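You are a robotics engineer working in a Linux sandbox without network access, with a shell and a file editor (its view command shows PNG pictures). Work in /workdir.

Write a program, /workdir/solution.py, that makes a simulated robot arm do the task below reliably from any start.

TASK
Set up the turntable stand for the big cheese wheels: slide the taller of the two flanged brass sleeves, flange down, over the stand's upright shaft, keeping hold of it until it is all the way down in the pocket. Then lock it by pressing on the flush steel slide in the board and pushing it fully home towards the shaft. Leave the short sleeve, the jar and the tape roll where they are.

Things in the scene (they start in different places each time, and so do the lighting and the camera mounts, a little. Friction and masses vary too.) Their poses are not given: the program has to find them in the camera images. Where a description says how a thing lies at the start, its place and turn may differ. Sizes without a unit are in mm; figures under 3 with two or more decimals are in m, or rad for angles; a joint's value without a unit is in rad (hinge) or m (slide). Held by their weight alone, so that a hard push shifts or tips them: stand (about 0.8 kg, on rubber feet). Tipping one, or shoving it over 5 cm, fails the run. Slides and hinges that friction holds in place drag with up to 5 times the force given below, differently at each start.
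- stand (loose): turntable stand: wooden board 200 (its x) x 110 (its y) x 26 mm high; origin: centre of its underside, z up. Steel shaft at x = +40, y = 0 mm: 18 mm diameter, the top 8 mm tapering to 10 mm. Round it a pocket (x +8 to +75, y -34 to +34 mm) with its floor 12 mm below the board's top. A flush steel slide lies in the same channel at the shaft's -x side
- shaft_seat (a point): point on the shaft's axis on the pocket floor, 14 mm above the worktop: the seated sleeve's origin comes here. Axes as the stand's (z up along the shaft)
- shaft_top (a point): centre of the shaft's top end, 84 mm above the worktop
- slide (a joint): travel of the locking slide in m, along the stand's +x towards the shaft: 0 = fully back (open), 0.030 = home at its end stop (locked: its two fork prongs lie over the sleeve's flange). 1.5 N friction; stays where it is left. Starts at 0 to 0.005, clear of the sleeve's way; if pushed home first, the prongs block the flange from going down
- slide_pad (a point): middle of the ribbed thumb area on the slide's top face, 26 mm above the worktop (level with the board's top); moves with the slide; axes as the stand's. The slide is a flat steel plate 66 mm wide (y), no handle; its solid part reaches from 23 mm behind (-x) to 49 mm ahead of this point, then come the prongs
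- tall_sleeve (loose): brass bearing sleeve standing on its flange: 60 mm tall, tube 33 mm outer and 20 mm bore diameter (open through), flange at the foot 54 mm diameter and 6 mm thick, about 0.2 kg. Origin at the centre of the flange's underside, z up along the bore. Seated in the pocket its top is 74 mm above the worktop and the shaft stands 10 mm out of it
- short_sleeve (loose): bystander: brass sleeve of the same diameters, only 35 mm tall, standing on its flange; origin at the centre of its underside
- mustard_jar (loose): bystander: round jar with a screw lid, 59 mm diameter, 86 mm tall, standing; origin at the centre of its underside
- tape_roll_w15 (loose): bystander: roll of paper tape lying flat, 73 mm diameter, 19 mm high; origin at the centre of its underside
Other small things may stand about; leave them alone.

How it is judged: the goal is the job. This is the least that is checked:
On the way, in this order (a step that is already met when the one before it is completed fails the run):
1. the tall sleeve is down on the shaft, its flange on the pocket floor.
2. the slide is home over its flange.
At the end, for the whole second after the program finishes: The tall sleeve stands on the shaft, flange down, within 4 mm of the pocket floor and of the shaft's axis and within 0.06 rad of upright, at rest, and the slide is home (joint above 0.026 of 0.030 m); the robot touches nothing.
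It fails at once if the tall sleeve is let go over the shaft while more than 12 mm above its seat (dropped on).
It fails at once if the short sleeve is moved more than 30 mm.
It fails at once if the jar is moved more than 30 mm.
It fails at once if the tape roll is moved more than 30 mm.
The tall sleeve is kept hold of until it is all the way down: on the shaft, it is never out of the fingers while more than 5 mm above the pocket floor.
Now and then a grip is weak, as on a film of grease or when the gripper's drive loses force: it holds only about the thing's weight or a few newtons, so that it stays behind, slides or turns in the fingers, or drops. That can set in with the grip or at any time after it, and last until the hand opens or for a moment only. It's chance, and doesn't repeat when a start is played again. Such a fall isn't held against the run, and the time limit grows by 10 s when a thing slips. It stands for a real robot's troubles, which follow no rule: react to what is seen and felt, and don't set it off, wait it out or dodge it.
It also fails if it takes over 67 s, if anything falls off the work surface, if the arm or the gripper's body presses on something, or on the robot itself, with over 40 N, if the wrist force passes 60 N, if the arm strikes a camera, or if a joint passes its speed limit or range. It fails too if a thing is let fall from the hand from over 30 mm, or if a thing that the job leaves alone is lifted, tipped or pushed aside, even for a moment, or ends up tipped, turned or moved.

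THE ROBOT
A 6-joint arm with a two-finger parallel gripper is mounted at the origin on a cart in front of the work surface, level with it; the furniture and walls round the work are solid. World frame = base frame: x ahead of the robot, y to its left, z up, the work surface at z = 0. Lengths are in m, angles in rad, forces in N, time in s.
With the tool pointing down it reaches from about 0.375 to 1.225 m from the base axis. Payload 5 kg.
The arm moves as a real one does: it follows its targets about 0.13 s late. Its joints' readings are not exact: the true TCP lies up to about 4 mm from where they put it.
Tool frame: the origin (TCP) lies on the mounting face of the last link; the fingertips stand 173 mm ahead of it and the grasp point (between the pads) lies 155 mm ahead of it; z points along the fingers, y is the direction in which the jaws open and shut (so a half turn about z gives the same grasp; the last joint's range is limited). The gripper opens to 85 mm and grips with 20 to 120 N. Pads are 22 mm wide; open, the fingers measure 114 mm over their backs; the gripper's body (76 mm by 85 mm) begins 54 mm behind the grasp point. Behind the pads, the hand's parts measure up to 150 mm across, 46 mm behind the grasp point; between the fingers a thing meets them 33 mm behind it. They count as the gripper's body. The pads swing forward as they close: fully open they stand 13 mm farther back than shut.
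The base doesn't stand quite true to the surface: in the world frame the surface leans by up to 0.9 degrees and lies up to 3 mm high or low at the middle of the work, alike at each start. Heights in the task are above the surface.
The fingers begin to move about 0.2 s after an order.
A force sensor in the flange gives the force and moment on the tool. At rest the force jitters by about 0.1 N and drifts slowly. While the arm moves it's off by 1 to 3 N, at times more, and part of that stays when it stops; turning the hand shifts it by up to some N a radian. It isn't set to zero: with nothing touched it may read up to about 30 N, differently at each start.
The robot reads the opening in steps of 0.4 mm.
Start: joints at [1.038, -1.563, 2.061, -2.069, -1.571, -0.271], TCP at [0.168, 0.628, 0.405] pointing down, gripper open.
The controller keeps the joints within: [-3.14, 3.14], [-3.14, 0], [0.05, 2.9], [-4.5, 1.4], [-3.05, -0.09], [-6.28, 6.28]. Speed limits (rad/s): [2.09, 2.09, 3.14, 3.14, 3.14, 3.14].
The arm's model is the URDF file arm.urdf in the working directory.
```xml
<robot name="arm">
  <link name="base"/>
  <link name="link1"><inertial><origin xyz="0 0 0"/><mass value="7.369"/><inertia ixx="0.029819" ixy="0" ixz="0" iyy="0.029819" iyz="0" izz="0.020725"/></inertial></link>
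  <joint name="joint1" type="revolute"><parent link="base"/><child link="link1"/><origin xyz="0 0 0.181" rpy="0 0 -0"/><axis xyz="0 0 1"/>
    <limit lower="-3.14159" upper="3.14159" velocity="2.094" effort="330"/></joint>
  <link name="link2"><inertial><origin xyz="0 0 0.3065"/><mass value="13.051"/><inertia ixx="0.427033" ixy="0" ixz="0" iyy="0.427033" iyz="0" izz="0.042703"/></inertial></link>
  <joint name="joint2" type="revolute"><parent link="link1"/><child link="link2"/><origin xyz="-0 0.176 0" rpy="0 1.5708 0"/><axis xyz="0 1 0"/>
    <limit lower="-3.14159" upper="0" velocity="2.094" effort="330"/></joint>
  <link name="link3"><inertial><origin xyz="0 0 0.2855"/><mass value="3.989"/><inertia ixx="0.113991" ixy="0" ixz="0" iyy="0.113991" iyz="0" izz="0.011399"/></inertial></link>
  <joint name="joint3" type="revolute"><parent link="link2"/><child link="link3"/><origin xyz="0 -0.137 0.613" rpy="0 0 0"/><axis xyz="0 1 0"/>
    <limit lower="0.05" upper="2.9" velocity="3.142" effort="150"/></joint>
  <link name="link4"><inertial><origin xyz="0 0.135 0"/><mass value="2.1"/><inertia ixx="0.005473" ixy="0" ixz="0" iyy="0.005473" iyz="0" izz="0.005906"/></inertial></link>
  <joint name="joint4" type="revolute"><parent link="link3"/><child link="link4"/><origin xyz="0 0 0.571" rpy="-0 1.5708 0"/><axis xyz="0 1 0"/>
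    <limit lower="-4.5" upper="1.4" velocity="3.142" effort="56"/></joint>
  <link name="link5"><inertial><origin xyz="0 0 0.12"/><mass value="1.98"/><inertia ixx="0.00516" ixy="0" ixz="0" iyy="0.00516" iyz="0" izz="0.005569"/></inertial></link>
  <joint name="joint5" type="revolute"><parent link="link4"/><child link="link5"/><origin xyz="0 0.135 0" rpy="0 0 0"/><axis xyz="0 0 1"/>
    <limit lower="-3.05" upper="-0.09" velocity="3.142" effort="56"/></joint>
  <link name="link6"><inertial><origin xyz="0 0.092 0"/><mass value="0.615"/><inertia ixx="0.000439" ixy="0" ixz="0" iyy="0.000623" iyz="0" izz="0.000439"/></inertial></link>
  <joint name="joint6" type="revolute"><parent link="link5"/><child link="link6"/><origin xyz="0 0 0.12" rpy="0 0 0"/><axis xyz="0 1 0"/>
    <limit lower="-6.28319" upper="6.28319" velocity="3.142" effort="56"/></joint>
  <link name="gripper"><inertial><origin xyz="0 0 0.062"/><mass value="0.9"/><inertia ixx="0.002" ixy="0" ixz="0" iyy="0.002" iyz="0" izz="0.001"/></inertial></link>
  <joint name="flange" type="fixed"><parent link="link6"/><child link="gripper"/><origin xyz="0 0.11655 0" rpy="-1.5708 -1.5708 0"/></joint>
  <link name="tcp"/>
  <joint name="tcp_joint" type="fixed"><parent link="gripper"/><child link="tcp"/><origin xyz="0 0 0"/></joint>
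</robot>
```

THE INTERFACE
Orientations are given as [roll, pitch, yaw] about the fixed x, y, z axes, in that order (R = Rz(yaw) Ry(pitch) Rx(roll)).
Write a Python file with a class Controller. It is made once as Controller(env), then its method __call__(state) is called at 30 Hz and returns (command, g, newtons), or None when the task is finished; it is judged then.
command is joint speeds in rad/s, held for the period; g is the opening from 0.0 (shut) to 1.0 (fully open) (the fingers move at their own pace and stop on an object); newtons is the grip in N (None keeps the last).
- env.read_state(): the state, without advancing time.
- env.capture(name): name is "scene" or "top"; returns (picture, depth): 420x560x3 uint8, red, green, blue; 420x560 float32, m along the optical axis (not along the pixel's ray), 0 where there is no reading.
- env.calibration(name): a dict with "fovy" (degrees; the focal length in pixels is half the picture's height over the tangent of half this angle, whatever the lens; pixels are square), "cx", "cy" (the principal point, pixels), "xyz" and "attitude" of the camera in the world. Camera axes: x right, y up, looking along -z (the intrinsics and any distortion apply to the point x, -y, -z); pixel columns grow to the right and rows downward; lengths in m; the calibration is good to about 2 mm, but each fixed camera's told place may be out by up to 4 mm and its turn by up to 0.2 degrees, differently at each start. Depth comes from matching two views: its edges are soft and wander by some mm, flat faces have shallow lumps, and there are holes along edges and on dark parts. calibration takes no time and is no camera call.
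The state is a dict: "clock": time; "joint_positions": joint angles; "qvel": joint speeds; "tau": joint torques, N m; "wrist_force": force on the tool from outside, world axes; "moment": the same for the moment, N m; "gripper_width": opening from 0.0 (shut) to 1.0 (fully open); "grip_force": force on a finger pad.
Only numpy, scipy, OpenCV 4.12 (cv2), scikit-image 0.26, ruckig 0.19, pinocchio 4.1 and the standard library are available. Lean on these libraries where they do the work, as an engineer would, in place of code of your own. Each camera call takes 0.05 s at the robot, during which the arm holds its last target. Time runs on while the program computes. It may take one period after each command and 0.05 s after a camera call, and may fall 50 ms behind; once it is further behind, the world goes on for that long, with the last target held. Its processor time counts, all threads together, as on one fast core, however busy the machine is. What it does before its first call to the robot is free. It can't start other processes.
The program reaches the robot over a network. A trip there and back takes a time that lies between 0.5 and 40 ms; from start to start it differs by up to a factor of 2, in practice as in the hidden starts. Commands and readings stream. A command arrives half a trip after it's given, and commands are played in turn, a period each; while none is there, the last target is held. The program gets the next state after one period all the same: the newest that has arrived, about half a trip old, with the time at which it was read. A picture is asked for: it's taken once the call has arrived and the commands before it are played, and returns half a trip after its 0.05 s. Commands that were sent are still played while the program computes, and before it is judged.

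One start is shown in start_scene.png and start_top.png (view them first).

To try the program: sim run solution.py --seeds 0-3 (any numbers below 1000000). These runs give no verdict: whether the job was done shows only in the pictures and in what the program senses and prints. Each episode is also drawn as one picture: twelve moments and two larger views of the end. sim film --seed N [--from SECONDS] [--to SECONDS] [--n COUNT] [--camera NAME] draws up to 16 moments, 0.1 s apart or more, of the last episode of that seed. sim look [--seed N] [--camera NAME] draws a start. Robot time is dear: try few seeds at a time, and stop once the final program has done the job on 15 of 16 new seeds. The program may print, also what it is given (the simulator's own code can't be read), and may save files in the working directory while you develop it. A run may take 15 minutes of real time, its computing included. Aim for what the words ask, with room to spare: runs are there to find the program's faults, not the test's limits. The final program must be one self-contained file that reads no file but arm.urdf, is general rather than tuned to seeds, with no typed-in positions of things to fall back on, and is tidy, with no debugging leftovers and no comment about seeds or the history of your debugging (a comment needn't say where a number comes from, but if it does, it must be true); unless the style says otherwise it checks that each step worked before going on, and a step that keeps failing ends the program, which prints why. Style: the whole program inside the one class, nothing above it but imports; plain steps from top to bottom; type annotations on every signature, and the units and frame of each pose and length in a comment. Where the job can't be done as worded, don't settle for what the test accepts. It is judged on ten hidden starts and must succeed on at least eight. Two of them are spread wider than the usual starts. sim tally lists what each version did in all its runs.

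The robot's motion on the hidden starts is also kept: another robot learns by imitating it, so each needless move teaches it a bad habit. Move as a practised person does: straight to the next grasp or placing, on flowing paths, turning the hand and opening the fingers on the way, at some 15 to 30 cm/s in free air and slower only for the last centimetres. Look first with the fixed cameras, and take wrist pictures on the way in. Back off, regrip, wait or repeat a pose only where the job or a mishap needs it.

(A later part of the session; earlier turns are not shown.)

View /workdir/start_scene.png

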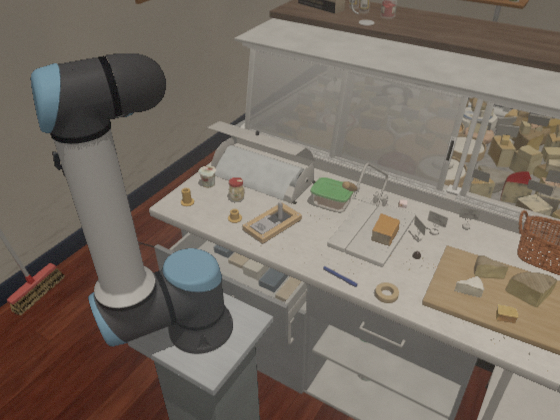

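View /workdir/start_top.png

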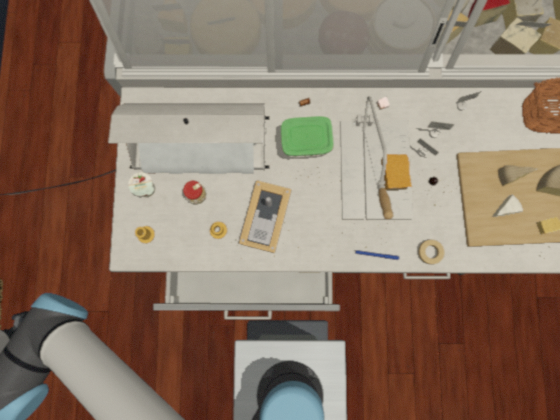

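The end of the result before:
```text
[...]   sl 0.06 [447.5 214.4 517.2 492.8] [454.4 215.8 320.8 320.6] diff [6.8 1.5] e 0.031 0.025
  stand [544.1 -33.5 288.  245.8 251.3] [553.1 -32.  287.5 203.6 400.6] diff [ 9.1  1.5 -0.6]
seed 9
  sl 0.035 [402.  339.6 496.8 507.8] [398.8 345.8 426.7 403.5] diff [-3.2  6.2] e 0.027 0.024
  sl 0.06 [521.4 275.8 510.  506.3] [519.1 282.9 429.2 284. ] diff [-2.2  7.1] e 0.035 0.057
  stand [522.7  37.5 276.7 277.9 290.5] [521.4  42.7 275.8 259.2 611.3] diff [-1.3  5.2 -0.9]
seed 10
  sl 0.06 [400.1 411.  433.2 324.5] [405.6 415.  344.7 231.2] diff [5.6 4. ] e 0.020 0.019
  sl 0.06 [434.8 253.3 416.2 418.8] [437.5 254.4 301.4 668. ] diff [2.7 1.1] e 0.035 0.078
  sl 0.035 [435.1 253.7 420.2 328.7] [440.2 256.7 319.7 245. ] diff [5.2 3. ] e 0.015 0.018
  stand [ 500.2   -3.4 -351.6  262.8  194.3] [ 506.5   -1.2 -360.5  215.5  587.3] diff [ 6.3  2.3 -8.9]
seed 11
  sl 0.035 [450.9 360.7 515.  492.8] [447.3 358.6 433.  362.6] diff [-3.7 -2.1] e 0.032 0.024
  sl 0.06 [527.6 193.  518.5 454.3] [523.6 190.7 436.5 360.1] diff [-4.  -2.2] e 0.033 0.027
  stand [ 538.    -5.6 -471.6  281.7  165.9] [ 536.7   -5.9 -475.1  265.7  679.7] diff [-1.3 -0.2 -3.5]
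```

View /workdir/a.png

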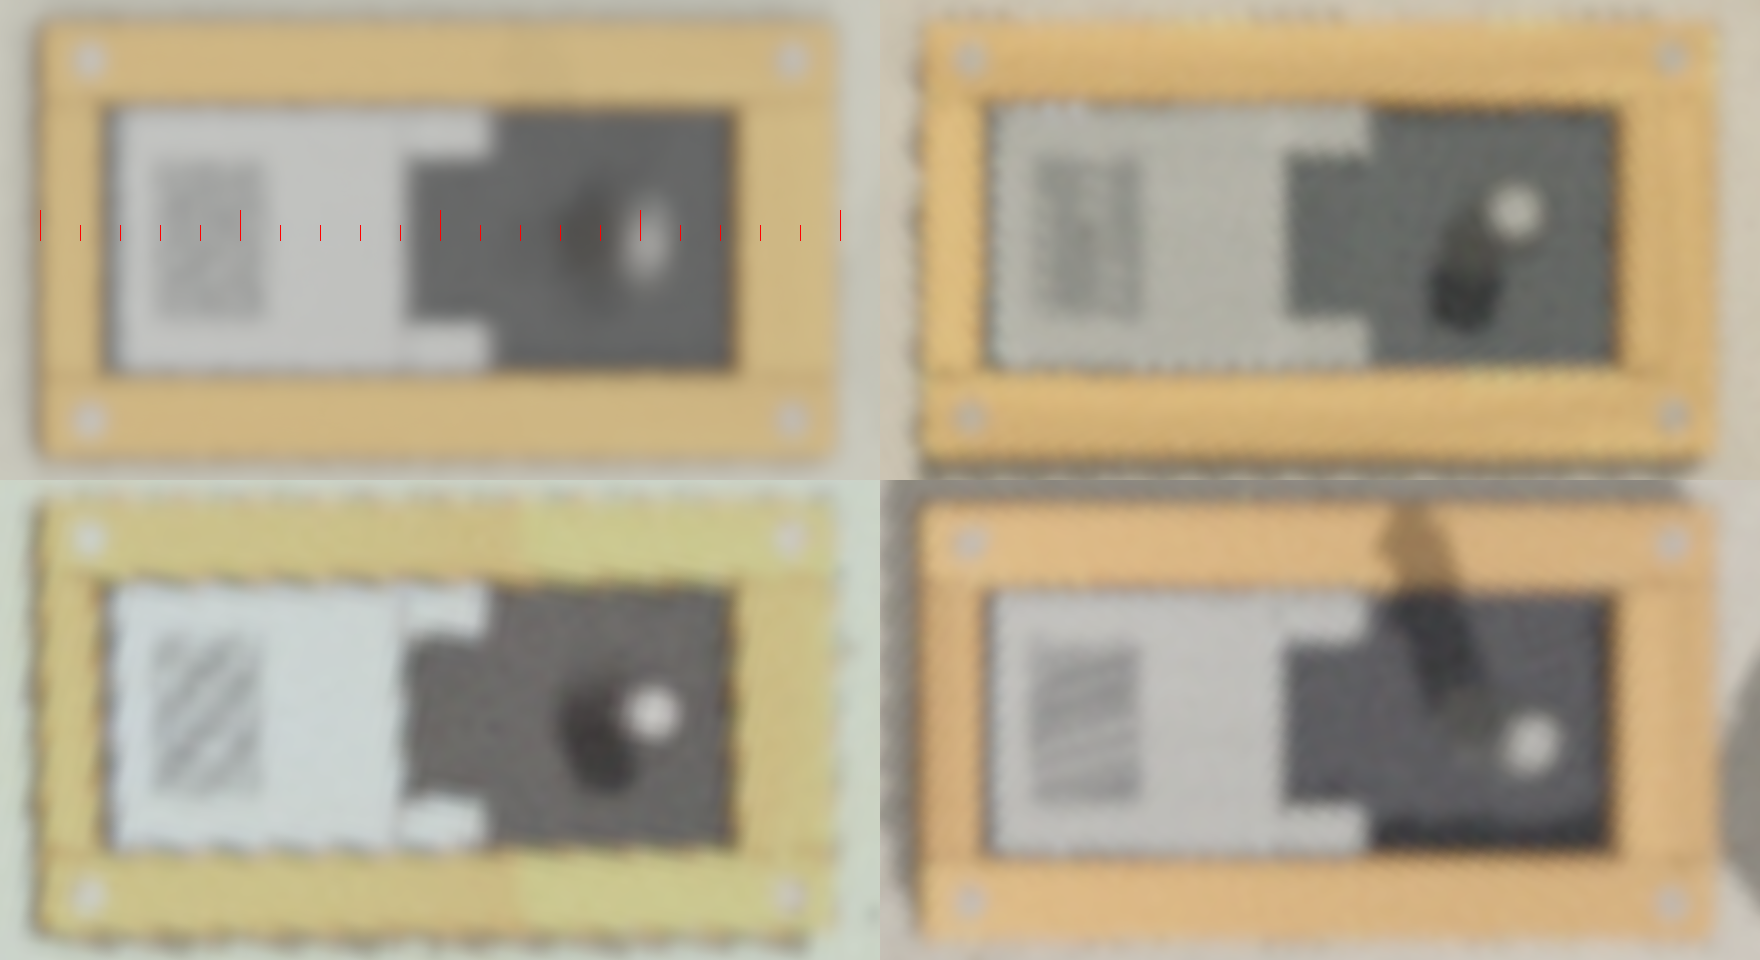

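```bash
cd /workdir; cat > solution.py <<'E'
from collections.abc import Callable, Generator
from types import SimpleNamespace
from typing import Any

import cv2
import numpy as np
import pinocchio as pin
import ruckig
from scipy.optimize import least_squares
from scipy.spatial.transform import Rotation
from scipy.special import expit
from skimage.feature import peak_local_max


class Controller:
    Steps = Generator[tuple[np.ndarray, float, float], None, Any]
    DT = 1 / 30
    BOARD_TOP = 0.026
    SEAT = np.array([0.040, 0.0, 0.014])
    SHAFT_LENGTH = 0.070
    PAD_OPEN = np.array([-0.060, 0.0, 0.026])
    TALL, SHORT = 0.060, 0.035
    GRASP_AHEAD = 0.155
    TIP_AHEAD = 0.018
    GRIP_HEIGHT = 0.046

    def __init__(self, env: Any) -> None:
        cv2.setNumThreads(1)
        self.env = env
        self.model = pin.buildModelFromUrdf("arm.urdf")
        self.data = self.model.createData()
        self.tcp = self.model.getFrameId("tcp")
        self.state = env.read_state()
        self.joints = np.array(self.state["joint_positions"], dtype=float)
        self.pos, self.rot = self.hand_pose(self.joints)
        self.opening, self.newtons = 0.085, 60.0
        self.force_zero = np.zeros(3)
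        self.steps = self.job()

    def __call__(self, state: dict[str, Any]) -> tuple[np.ndarray, float, float] | None:
        self.state = state
        try:
            return next(self.steps, None)
        except RuntimeError as why:
            print(f"Stopped: {why}")
            return None

    def job(self) -> Steps:
        top, scene = self.look("top"), self.look("scene")
        self.measure_lean(top)
        stand, stand_in_scene = self.find_stand(top, scene)
        sleeve = self.find_sleeve(top, scene)
        print(stand, stand_in_scene, sleeve)
        sight = stand[:2] - scene.origin[:2]
        rot = self.hand_down(np.arctan2(sight[1], sight[0]))
        up = self.up
        grasp = sleeve + self.GRIP_HEIGHT * up
        self.opening = 0.065
        yield from self.move([(grasp + 0.085 * up, rot, 0.28, 0.06), (grasp, rot, 0.15, 0)])
        self.opening = 0.0
        yield from self.wait(0.9)
        seat = self.on_stand(stand, self.SEAT)
        hover = seat + (self.SHAFT_LENGTH + 0.012 + self.GRIP_HEIGHT) * up
        yield from self.move([(grasp + 0.105 * up, rot, 0.2, 0.05), (hover + 0.01 * up, rot, 0.28, 0.04), (hover, rot, 0.1, 0)])
        yield from self.wait(0.2)
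        view = self.look("scene")
        expected = self.on_stand(stand_in_scene, self.SEAT) + (self.SHAFT_LENGTH + 0.012) * up
        off = self.held_offset(view, scene, expected)
        print("off", off)
        self.force_zero = self.state["wrist_force"].copy()
        yield from self.move([(hover - off - 0.006 * up, rot, 0.05, 0)])
        while True:
            f = self.force()
            h = (self.pos - seat) @ up - self.GRIP_HEIGHT
            if f[2] > 8 or h < -0.008:
                break
            side = np.array([f[0], f[1], 0]); n = np.linalg.norm(side)
            v = side / n * max(0, n - 2) * 0.0005 - up * (0.015 if h > 0.058 else 0.04 if h > 0.008 else 0.008)
            yield self.command(self.pos + v * self.DT, rot)
        print("seat", h, self.state["clock"])
        yield from self.wait(0.3)
        self.opening = 0.06
        yield from self.wait(0.6)
        pad = self.on_stand(stand, self.PAD_OPEN + [0.003, 0, 0]) + self.TIP_AHEAD * up
        rot2 = self.hand_down(stand[3])
        yield from self.move([(self.pos + 0.055 * up, rot, 0.15, 0)])
        self.opening = 0.0
        yield from self.move([(pad + 0.07 * up, rot2, 0.2, 0.03), (pad + 0.008 * up, rot2, 0.15, 0)])
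        yield from self.wait(0.3)
        self.force_zero = self.state["wrist_force"].copy()
        while self.force()[2] < 3:
            yield self.command(self.pos - up * 0.006 * self.DT, rot2)
        print("touch", (self.pos - pad) @ up, self.state["clock"])
        ahead = self.on_stand(stand, np.array([1.0, 0, 0])) - stand[:3]
        for k in range(100):
            v = up * np.clip((self.force()[2] - 20) * 0.0001, -0.004, 0.004) + ahead * (0.018 if k >= 30 else 0)
            yield self.command(self.pos + v * self.DT, rot2)
            if -self.force() @ ahead > 22:
                break
        print("pushed", k, self.state["clock"], ahead)
        yield from self.move([(self.pos + 0.08 * up, rot2, 0.15, 0)])
        yield from self.wait(0.2)
        self.look("scene"); self.look("top")

    def hand_pose(self, joints: np.ndarray) -> tuple[np.ndarray, Rotation]:
        pin.framesForwardKinematics(self.model, self.data, joints)
        tcp = self.data.oMf[self.tcp]
        return tcp.translation + self.GRASP_AHEAD * tcp.rotation[:, 2], Rotation.from_matrix(tcp.rotation)

    def hand_down(self, heading: float) -> Rotation:
        options = [self.lean * Rotation.from_euler("xz", [np.pi, heading + flip]) for flip in (0, np.pi)]
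        return options[int(np.argmin([(r * self.rot.inv()).magnitude() for r in options]))]

    def force(self) -> np.ndarray:
        return self.state["wrist_force"] - self.force_zero

    def command(self, pos: np.ndarray, rot: Rotation) -> tuple[np.ndarray, float, float]:
        joints = self.joints.copy()
        axes = rot.as_matrix()
        goal = pin.SE3(axes, pos - self.GRASP_AHEAD * axes[:, 2])
        for _ in range(3):
            jacobian = pin.computeFrameJacobian(self.model, self.data, joints, self.tcp)
            pin.framesForwardKinematics(self.model, self.data, joints)
            joints += np.linalg.solve(jacobian, pin.log6(self.data.oMf[self.tcp].actInv(goal)).vector)
        speeds = (joints - self.joints) / self.DT
        speeds /= max(1.0, np.max(np.abs(speeds) / (0.8 * self.model.velocityLimit)))
        self.joints += speeds * self.DT
        self.pos, self.rot = pos, rot
        return speeds, self.opening / 0.085, self.newtons

    def wait(self, seconds: float) -> Steps:
        for _ in range(round(seconds / self.DT)):
            yield self.command(self.pos, self.rot)

    def move(self, legs: list, stop: Callable[[], bool] | None = None) -> Steps:
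        pos, rot, begin, plans = self.pos, self.rot, 0.0, []
        for goal, turned, speed, blend in legs:
            shift, turn = goal - pos, (turned * rot.inv()).as_rotvec()
            length = max(np.linalg.norm(shift), 0.2 * np.linalg.norm(turn), 1e-6)
            request = ruckig.InputParameter(1)
            request.target_position = [length]
            request.max_velocity, request.max_acceleration, request.max_jerk = [speed], [0.8], [5.0]
            profile = ruckig.Trajectory(1)
            ruckig.Ruckig(1).calculate(request, profile)
            times = np.linspace(0, profile.duration, 200)
            done = np.array([profile.at_time(t)[0][0] for t in times]) / length
            plans.append((begin + times, done, shift, turn))
            begin += np.interp(1 - blend / length, done, times)
            pos, rot = goal, turned
        start_pos, start_rot = self.pos, self.rot
        for now in np.arange(self.DT, max(plan[0][-1] for plan in plans) + self.DT, self.DT):
            pos, rot = start_pos, start_rot
            for times, done, shift, turn in plans:
                share = np.interp(now, times, done)
                pos, rot = pos + share * shift, Rotation.from_rotvec(share * turn) * rot
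            yield self.command(pos, rot)

    def look(self, name: str) -> SimpleNamespace:
        picture, depth = self.env.capture(name)
        told = self.env.calibration(name)
        view = SimpleNamespace(
            focal=depth.shape[0] / 2 / np.tan(np.radians(told["fovy"]) / 2),
            centre=np.array([told["cx"], told["cy"]]),
            origin=np.array(told["xyz"]),
            axes=Rotation.from_euler("xyz", told["attitude"]).as_matrix() * [1, -1, -1])
        rows, cols = np.nonzero(depth)
        view.points = np.full((*depth.shape, 3), np.nan)
        view.points[rows, cols] = view.origin + self.rays(view, np.c_[cols, rows]) * depth[rows, cols, None]
        x, y, z = view.points.transpose(2, 0, 1)
        view.worktop = (np.abs(z) < 0.02) & (x > 0.3) & (x < 0.9) & (np.abs(y) < 0.6)
        colour = picture.astype(np.float32) + 4
        red, green, blue = (colour / np.median(colour[view.worktop], axis=0)).transpose(2, 0, 1)
        view.bright = np.maximum(red, green)
        view.yellow = np.maximum((np.minimum(red, green) - blue - 0.3 * np.abs(red - green)) / view.bright, 0)
        return view

    def rays(self, view: SimpleNamespace, pixels: np.ndarray) -> np.ndarray:
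        return np.c_[(pixels - view.centre) / view.focal, np.ones(len(pixels))] @ view.axes.T

    def project(self, view: SimpleNamespace, points: np.ndarray) -> np.ndarray:
        local = (points - view.origin) @ view.axes
        return local[..., :2] / local[..., 2:] * view.focal + view.centre

    def unproject(self, view: SimpleNamespace, pixels: np.ndarray, height: float) -> np.ndarray:
        rays = self.rays(view, pixels)
        return view.origin + rays * ((height - (view.origin - self.middle) @ self.up) / (rays @ self.up))[:, None]

    def measure_lean(self, top: SimpleNamespace) -> None:
        points = top.points[top.worktop][::5]
        terms = np.c_[points[:, :2], np.ones(len(points))]
        flat = np.ones(len(points), bool)
        for band in (0.012, 0.008, 0.007, 0.007, 0.007):
            plane = np.linalg.lstsq(terms[flat], points[flat, 2], rcond=None)[0]
            flat = np.abs(terms @ plane - points[:, 2]) < band
        self.lean = Rotation.from_rotvec([plane[1], -plane[0], 0])
        self.up = self.lean.apply([0, 0, 1])
        self.middle = np.r_[points[flat, :2].mean(axis=0), 0]
        print("plane", plane, self.middle)

    def on_worktop(self, xy: np.ndarray) -> np.ndarray:
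        return np.r_[xy, (self.middle[:2] - xy) @ self.up[:2]]

    def on_stand(self, stand: np.ndarray, points: np.ndarray) -> np.ndarray:
        return stand[:3] + (self.lean * Rotation.from_rotvec([0, 0, stand[3]])).apply(points)

    def rings(self, radius: float, *heights: float) -> np.ndarray:
        turn = np.linspace(0, 2 * np.pi, 20, endpoint=False)
        return np.vstack([np.c_[radius * np.cos(turn), radius * np.sin(turn), np.full(20, z)] for z in heights])

    def outside(self, view: SimpleNamespace, solid: np.ndarray, pixels: np.ndarray) -> np.ndarray:
        corners = self.project(view, solid)
        corners = corners[cv2.convexHull(corners.astype(np.float32), returnPoints=False)[:, 0]]
        normals = (np.roll(corners, -1, axis=0) - corners) @ [[0, -1], [1, 0]]
        normals /= np.linalg.norm(normals, axis=1, keepdims=True)
        return (pixels @ normals.T - np.sum(normals * corners, axis=1)).max(axis=1)

    def sleeve_outline(self, view, origin, height, pixels):
        flange, tube, foot, head = (
            self.outside(view, origin + self.lean.apply(part), pixels)
            for part in (self.rings(0.027, 0, 0.006), self.rings(0.0165, 0, height), self.rings(0.01, 0), self.rings(0.01, height)))
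        return np.maximum(np.minimum(flange, tube), -np.maximum(foot, head))

    def window(self, view, point, radius):
        middle = np.round(self.project(view, point)).astype(int)
        reach = int(radius * view.focal / np.linalg.norm(point - view.origin)) + 4
        pixels = middle + np.mgrid[-reach:reach + 1, -reach:reach + 1].reshape(2, -1).T
        return pixels[np.all((pixels >= 0) & (pixels < view.yellow.shape[::-1]), axis=1)]

    def fit(self, view, outline, guess, pixels, behind=None):
        pixels = pixels[np.abs(outline(guess, pixels)) < 4]
        seen = view.yellow[pixels[:, 1], pixels[:, 0]]
        ground = 0 if behind is None else behind.yellow[pixels[:, 1], pixels[:, 0]]

        def misfit(values):
            cover = expit(-(outline(values[:-2], pixels) + values[-1]) / 0.4)
            return cover * values[-2] + (1 - cover) * ground - seen

        result = least_squares(misfit, np.r_[guess, np.percentile(seen, 90), 0.3], x_scale="jac", loss="soft_l1",
                               f_scale=0.05, ftol=1e-3, max_nfev=15)
        return result.x[:-2], result.x[-2], np.mean(np.abs(result.fun)) / max(result.x[-2], 1e-3)

    def fit_stand(self, view, guess):
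        board = np.array([[x, y, z] for x in (-0.1, 0.1) for y in (-0.055, 0.055) for z in (0, self.BOARD_TOP)])

        def outline(values, pixels):
            return self.outside(view, self.on_stand(np.r_[self.on_worktop(values[:2]), values[2]], board), pixels)
        values, tone, error = self.fit(view, outline, guess[[0, 1, 3]], self.window(view, guess[:3], 0.13))
        return np.r_[self.on_worktop(values[:2]), values[2]], error

    def find_stand(self, top, scene):
        fits = []
        for contour in cv2.findContours((top.yellow > 0.08).astype(np.uint8), cv2.RETR_LIST, cv2.CHAIN_APPROX_NONE)[0]:
            if len(contour) < 80:
                continue
            rim = self.unproject(top, contour[:, 0], self.BOARD_TOP)[:, :2].astype(np.float32)
            centre, size, degrees = cv2.minAreaRect(rim)
            if any(np.allclose(sorted(size), known, atol=0.015) for known in ((0.110, 0.200), (0.068, 0.160))):
                yaw = np.radians(degrees + 90 * (size[0] < size[1]))
                fits.append(self.fit_stand(top, np.r_[self.on_worktop(np.array(centre)), yaw]))
        print([f[1] for f in fits])
        in_top = fits[int(np.argmin([error for _, error in fits]))][0]
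        ends = self.project(top, self.on_stand(in_top, np.array([[[s * x, y, 0.026] for x in (0.03, 0.045, 0.06) for y in (-0.02, 0.02)] for s in (1, -1)]).reshape(-1, 3))).round().astype(int)
        pocket, slide = top.bright[ends[:, 1], ends[:, 0]].reshape(2, -1).mean(axis=1)
        if pocket > slide:
            in_top[3] += np.pi
        in_scene, e = self.fit_stand(scene, in_top)
        print(e, pocket, slide)
        return 0.6 * in_top + 0.4 * in_scene, in_scene

    def fit_sleeve(self, view, guess, height):
        def outline(xy, pixels):
            return self.sleeve_outline(view, self.on_worktop(xy), height, pixels)
        xy, tone, error = self.fit(view, outline, guess[:2], self.window(view, guess + self.up * height / 2, 0.045))
        return self.on_worktop(xy), tone, error

    def find_sleeve(self, top, scene):
        scale = top.focal / top.origin[2]
        radius = np.hypot(*np.mgrid[-16:17, -16:17]) / scale
        disc, around = radius < 0.027, (radius > 0.031) & (radius < 0.040)
        score = cv2.filter2D(top.yellow, -1, disc / disc.sum() - around / around.sum())
        fits = []
        for row, col in peak_local_max(score, min_distance=8, threshold_abs=0.15, num_peaks=8):
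            guess = self.on_worktop(self.unproject(top, np.array([[col, row]]), 0.01)[0, :2])
            a, ta, ea = self.fit_sleeve(top, guess, self.TALL)
            b, tb, eb = self.fit_sleeve(scene, a, self.TALL)
            es = self.fit_sleeve(scene, b, self.SHORT)[2]
            print("cand %.2f" % score[row, col], a.round(3), (b - a).round(4), np.round([ta, tb, ea, eb, es], 3))
            fits.append((ea + eb, 0.6 * a + 0.4 * b))
        return fits[int(np.argmin([f[0] for f in fits]))][1]

    def held_offset(self, view, behind, expected):
        level = self.lean.as_matrix()[:, :2]
        def outline(xy, pixels):
            return self.sleeve_outline(view, expected + level @ xy, self.TALL, pixels)
        pixels = self.window(view, expected, 0.04)
        pixels = pixels[pixels[:, 1] > self.project(view, expected + 0.022 * self.up)[1]]
        xy, tone, error = self.fit(view, outline, np.zeros(2), pixels, behind)
        print(tone, error)
        return level @ xy
E
cat > off.py <<'E'
import sys,time,pickle,numpy as np
from solution import Controller
class Env:
    def __init__(s,d): s.d=d
    def read_state(s): return s.d['state']
    def capture(s,n): return s.d[n][0]
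    def calibration(s,n): return s.d[n+'_cal']
if __name__=='__main__':
  for i in range(12):
    d=pickle.load(open(f'data/s{i}.pkl','rb')); print('seed',i); c=Controller(Env(d)); t=time.process_time(); c(d['state']); print('cpu',time.process_time()-t)
E
cat > tail.py <<'E'

import pickle as _pk, time as _tm
_Base = Controller
class _Env:
    def __init__(s, e, log): s.e=e; s.log=log
    def read_state(s): return s.e.read_state()
    def calibration(s,n): return s.e.calibration(n)
    def capture(s,n):
        r=s.e.capture(n); s.log['pics'].append((n,len(s.log['rows']),r,s.e.calibration(n))); return r
class Controller(_Base):
    def __init__(s, env):
        s.log={'pics':[],'rows':[]}; super().__init__(_Env(env,s.log)); s.name=f'/workdir/logs/{_tm.time():.2f}.pkl'
    def __call__(s, st):
        r=super().__call__(st)
        s.log['rows'].append(dict(st,cmd=s.pos.copy(),act=s.hand_pose(st['joint_positions'])[0],qc=s.joints.copy(),open=s.opening,zero=s.force_zero.copy()))
        if r is None or st['clock']>66: _pk.dump(s.log,open(s.name,'wb')); print(s.name)
        return r
E
mkdir -p logs; python3 off.py; python3 -c "import matplotlib"
```

```text
seed 0
plane [ 0.01226098  0.00267567 -0.01033913] [ 0.56602236 -0.04389479  0.        ]
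[np.float64(0.04355544025888414), np.float64(0.042320683812130507)]
0.07668235949781502 0.52272725 0.87710434
cand 0.25 [ 0.465  0.307 -0.   ] [ 0.0048 -0.0025  0.0001] [0.302 0.228 0.033 0.037 0.132]
cand 0.23 [ 0.45   0.208 -0.001] [ 0.0027 -0.0041  0.    ] [0.304 0.215 0.034 0.119 0.035]
cand 0.18 [ 0.671 -0.326  0.001] [0.0506 0.0513 0.0008] [0.34  0.225 0.097 0.148 0.081]
cand 0.16 [ 0.632 -0.327  0.   ] [0.0671 0.0458 0.0009] [0.34  0.206 0.097 0.151 0.114]
[ 0.49829676 -0.0243894  -0.00077817  0.44903574] [ 0.50245763 -0.02571131 -0.00073069  0.44582033] [ 4.66871554e-01  3.05808063e-01 -2.79990430e-04]
cpu 2.034129139
seed 1
plane [0.01089643 0.00075493 0.00398873] [ 0.56866521 -0.05720221  0.        ]
[np.float64(0.050743451575796475), np.float64(0.049661559809153745), np.float64(0.4370756572788439)]
0.08664331244648574 0.9591667 0.53833336
cand 0.30 [ 0.497  0.429 -0.   ] [-0.0024  0.0007 -0.    ] [0.333 0.201 0.028 0.049 0.147]
cand 0.26 [ 0.484  0.228 -0.001] [-0.0048 -0.0012 -0.0001] [0.331 0.178 0.035 0.142 0.057]
cand 0.19 [ 0.675 -0.334  0.001] [0.0512 0.0549 0.0006] [0.331 0.196 0.107 0.126 0.067]
cand 0.16 [ 0.638 -0.332  0.001] [0.0707 0.0497 0.0008] [0.332 0.179 0.099 0.15  0.099]
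[ 4.88083340e-01  5.78097466e-02 -7.91212811e-04  5.79375036e+00] [ 4.87232149e-01  5.83558169e-02 -8.00075325e-04  5.78854228e+00] [ 4.96313119e-01  4.29110872e-01 -4.21236933e-04]
cpu 1.5856007270000005
seed 2
plane [ 0.01552981  0.0031996  -0.00862515] [ 0.56289049 -0.05739674  0.        ]
[np.float64(0.057126559936132845), np.float64(0.05735100970290453)]
0.08177215412203905 0.899187 0.47235772
cand 0.33 [ 0.441  0.423 -0.   ] [-0.0042  0.0049 -0.    ] [0.374 0.259 0.053 0.035 0.128]
cand 0.29 [ 0.479  0.252 -0.   ] [-0.006   0.0035 -0.0001] [0.363 0.238 0.043 0.121 0.034]
cand 0.17 [ 0.677 -0.329  0.001] [0.0486 0.0576 0.0009] [0.342 0.239 0.087 0.125 0.067]
cand 0.16 [ 0.64  -0.333  0.   ] [0.0728 0.0702 0.0014] [0.34  0.224 0.107 0.125 0.078]
[ 5.22993757e-01  4.89894148e-02 -2.79183596e-04  5.87137578e+00] [ 5.21499058e-01  5.30656677e-02 -2.89353172e-04  5.86888908e+00] [ 4.38900376e-01  4.25053677e-01 -3.81877485e-04]
cpu 1.9715281180000002
seed 3
plane [ 0.01010856 -0.00127638 -0.00733386] [ 0.56360721 -0.05675671  0.        ]
[np.float64(0.04544631587539121), np.float64(0.04733289011760506)]
0.062350989575349465 0.52072966 0.9155557
cand 0.29 [ 0.459  0.421 -0.002] [-0.0002  0.0018 -0.    ] [0.332 0.264 0.031 0.039 0.13 ]
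cand 0.25 [ 0.402  0.267 -0.002] [-0.0019  0.0009 -0.    ] [0.331 0.248 0.04  0.121 0.038]
cand 0.16 [ 0.673 -0.334  0.001] [0.0523 0.0598 0.0005] [0.338 0.239 0.094 0.128 0.066]
cand 0.16 [ 0.637 -0.335  0.001] [0.0753 0.0611 0.0007] [0.338 0.227 0.092 0.123 0.081]
[ 5.35068049e-01 -7.06362560e-02 -2.70769637e-04  8.38197707e-02] [ 5.35926806e-01 -6.82291654e-02 -2.65161302e-04  8.48846028e-02] [ 0.45938893  0.42162435 -0.00166407]
cpu 1.511030367
seed 4
plane [ 0.01326864 -0.00103921 -0.00676861] [ 0.56149417 -0.05682519  0.        ]
[np.float64(0.06081092095159155), np.float64(0.06046224001335253), np.float64(1.9237825982152024)]
0.06560272257883172 0.9851215 0.53059584
cand 0.34 [ 0.433  0.225 -0.002] [-0.0002  0.0013 -0.    ] [0.423 0.261 0.032 0.051 0.147]
cand 0.32 [ 0.446  0.398 -0.002] [-0.0018  0.0015 -0.    ] [0.414 0.246 0.079 0.134 0.051]
cand 0.18 [ 0.671 -0.329  0.002] [0.054  0.0541 0.0007] [0.357 0.222 0.089 0.135 0.069]
cand 0.17 [ 0.635 -0.33   0.001] [0.0709 0.046  0.0009] [0.356 0.209 0.102 0.135 0.1  ]
cand 0.16 [ 0.484 -0.772 -0.   ] [0.0004 0.0011 0.    ] [0.257 0.12  0.262 0.298 0.311]
[ 5.33911271e-01 -4.82632778e-02 -3.74874066e-04  6.06630218e+00] [ 5.35607520e-01 -4.70017366e-02 -3.53678782e-04  6.06777699e+00] [ 0.43300732  0.22537665 -0.00199805]
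cpu 1.727959899
seed 5
plane [ 0.0115544   0.00048317 -0.00959907] [ 0.56319927 -0.04818634  0.        ]
[np.float64(0.05580032735400565), np.float64(0.05485088119369003), np.float64(0.8670025223601437)]
0.08732674119914927 0.94719476 0.5381817
cand 0.33 [ 0.471  0.481 -0.001] [-0.0025  0.003  -0.    ] [0.378 0.213 0.038 0.078 0.17 ]
cand 0.30 [ 0.488  0.231 -0.001] [-0.004   0.0003 -0.    ] [0.399 0.173 0.041 0.141 0.068]
cand 0.20 [ 0.666 -0.33   0.001] [0.0603 0.0559 0.0007] [0.359 0.195 0.093 0.12  0.065]
cand 0.17 [ 0.63  -0.329  0.001] [0.0689 0.0446 0.0008] [0.358 0.176 0.098 0.14  0.102]
[ 5.06252369e-01 -1.27436678e-02 -6.40848579e-04  5.86134691e+00] [ 5.07905113e-01 -1.11833808e-02 -6.20998665e-04  5.86035605e+00] [ 0.46958683  0.48213781 -0.00082538]
cpu 1.5578434130000005
seed 6
plane [ 0.01559396 -0.00012696 -0.01189991] [ 0.56168178 -0.06427783  0.        ]
[np.float64(0.05787581251627194), np.float64(0.058979513899020806), np.float64(1.361091979875757)]
0.09074605683108179 0.96947193 0.6052188
cand 0.24 [ 0.49   0.388 -0.001] [0.0024 0.0052 0.    ] [0.3   0.237 0.096 0.126 0.039]
cand 0.23 [ 0.466  0.27  -0.002] [0.003  0.0052 0.    ] [0.281 0.228 0.082 0.045 0.144]
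[ 5.20025136e-01  8.51619676e-02 -6.68538371e-04  6.15908946e+00] [ 5.23602795e-01  8.93814646e-02 -6.13286471e-04  6.15700336e+00] [ 0.46753454  0.27219339 -0.00151079]
cpu 1.1377336200000006
seed 7
plane [ 0.01669538  0.00326161 -0.00440376] [ 0.56422829 -0.04837084  0.        ]
[np.float64(0.04443752450066606), np.float64(0.04307270675944269)]
0.07822473205125872 0.8948718 0.50256413
cand 0.35 [ 0.463  0.47  -0.   ] [-0.0034 -0.0018 -0.0001] [0.397 0.235 0.035 0.079 0.167]
cand 0.33 [ 0.473  0.233 -0.001] [-0.0045 -0.0026 -0.0001] [0.422 0.208 0.036 0.179 0.084]
cand 0.20 [ 0.676 -0.333  0.001] [0.0493 0.0535 0.001 ] [0.341 0.213 0.1   0.128 0.067]
cand 0.16 [ 0.638 -0.332  0.   ] [0.0693 0.0486 0.0013] [0.341 0.198 0.102 0.145 0.096]
[ 5.15413164e-01  2.04976128e-02 -5.90336162e-04  6.00531017e+00] [ 5.13820457e-01  2.00681346e-02 -6.18326448e-04  5.99812725e+00] [ 4.61374009e-01  4.69072097e-01 -2.94903164e-05]
cpu 1.4970028920000011
seed 8
plane [ 0.01441957  0.00097999 -0.01245369] [ 0.55786806 -0.05512103  0.        ]
[np.float64(0.052756149707352665), np.float64(0.05057257070083174), np.float64(0.8489745182034446)]
0.09475983620795173 0.5171569 0.9806338
cand 0.29 [ 0.448  0.215 -0.001] [0.0075 0.0018 0.0001] [0.376 0.17  0.047 0.063 0.165]
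cand 0.29 [ 0.424  0.36  -0.002] [0.0057 0.0012 0.0001] [0.374 0.171 0.062 0.137 0.054]
cand 0.19 [ 0.671 -0.333  0.001] [0.0659 0.0654 0.001 ] [0.343 0.167 0.098 0.143 0.062]
cand 0.16 [ 0.635 -0.333  0.001] [-0.6089 -0.3112 -0.0091] [0.345 0.104 0.097 0.565 0.   ]
cand 0.15 [ 0.486 -0.775 -0.002] [ 0.1638 -0.0004  0.0024] [0.247 0.119 0.263 0.193 0.119]
[ 5.48767490e-01 -3.25201944e-02 -1.09073963e-04  2.88051946e-01] [ 5.55319838e-01 -3.03800726e-02 -1.24980067e-05  2.88002555e-01] [ 0.45050051  0.21531089 -0.00128313]
cpu 1.707628221000002
seed 9
plane [ 1.43147631e-02 -9.43043226e-05  1.64717315e-03] [ 0.56178338 -0.06089358  0.        ]
[np.float64(0.060545602633988324), np.float64(0.06033214597476816), np.float64(1.4844373230862873)]
0.07013700762073849 0.5292259 0.9723539
cand 0.31 [ 0.522  0.276 -0.001] [-0.0018  0.0079 -0.    ] [0.376 0.272 0.035 0.075 0.141]
cand 0.29 [ 0.402  0.339 -0.002] [-0.0046  0.0059 -0.0001] [0.371 0.259 0.053 0.117 0.034]
cand 0.17 [ 0.642 -0.33   0.001] [0.0745 0.0617 0.0011] [0.347 0.229 0.092 0.132 0.078]
cand 0.16 [ 0.667 -0.318  0.002] [0.0539 0.0461 0.0008] [0.344 0.237 0.08  0.159 0.077]
[ 0.52308838  0.04005416 -0.00056341  0.27519925] [ 0.52288041  0.04351224 -0.00056671  0.27433356] [ 0.52137495  0.27904857 -0.00061047]
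cpu 1.2328170540000016
seed 10
plane [ 0.01410928  0.00291508 -0.01402802] [ 0.56609934 -0.05377187  0.        ]
[np.float64(0.053875868163414276), np.float64(0.05407980149667599)]
0.08146162573121431 0.9017094 0.58290595
cand 0.26 [ 0.4    0.411 -0.001] [0.0053 0.0038 0.0001] [0.294 0.21  0.035 0.04  0.137]
cand 0.23 [ 0.435  0.253 -0.001] [0.003  0.0013 0.    ] [0.291 0.18  0.04  0.13  0.043]
cand 0.18 [ 0.673 -0.329  0.001] [0.0589 0.0581 0.001 ] [0.337 0.188 0.093 0.147 0.074]
cand 0.16 [ 0.636 -0.329  0.   ] [0.0696 0.0488 0.0011] [0.334 0.167 0.091 0.153 0.121]
[ 5.03342922e-01 -2.33835867e-03 -7.35489622e-04  5.92837414e+00] [ 5.07596449e-01 -6.23551077e-04 -6.70478872e-04  5.92304195e+00] [ 0.40217176  0.41255116 -0.0009535 ]
cpu 1.127176041000002
seed 11
plane [ 0.01447972  0.00116743 -0.00992191] [ 0.55854046 -0.05424107  0.        ]
[np.float64(0.05470536804625129), np.float64(0.05694072172635204)]
0.07783934581757825 0.95153064 0.46646443
cand 0.28 [ 0.528  0.193 -0.   ] [-0.0035 -0.0019 -0.0001] [0.345 0.275 0.037 0.035 0.123]
cand 0.27 [ 0.45   0.36  -0.001] [-0.0048 -0.0027 -0.0001] [0.339 0.258 0.062 0.116 0.034]
cand 0.17 [ 0.667 -0.331  0.001] [0.0467 0.0549 0.0007] [0.337 0.238 0.099 0.143 0.069]
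cand 0.16 [ 0.63  -0.335  0.001] [0.0725 0.0574 0.0011] [0.338 0.227 0.097 0.135 0.082]
[ 5.38045542e-01 -5.44241644e-03 -2.39783406e-04  5.80968929e+00] [ 5.37786558e-01 -5.28198572e-03 -2.43346006e-04  5.80706316e+00] [ 5.26493902e-01  1.92381876e-01 -1.76104634e-04]
cpu 1.2061289660000014
Traceback (most recent call last):
  File "<string>", line 1, in <module>
    import matplotlib
ModuleNotFoundError: No module named 'matplotlib'
```

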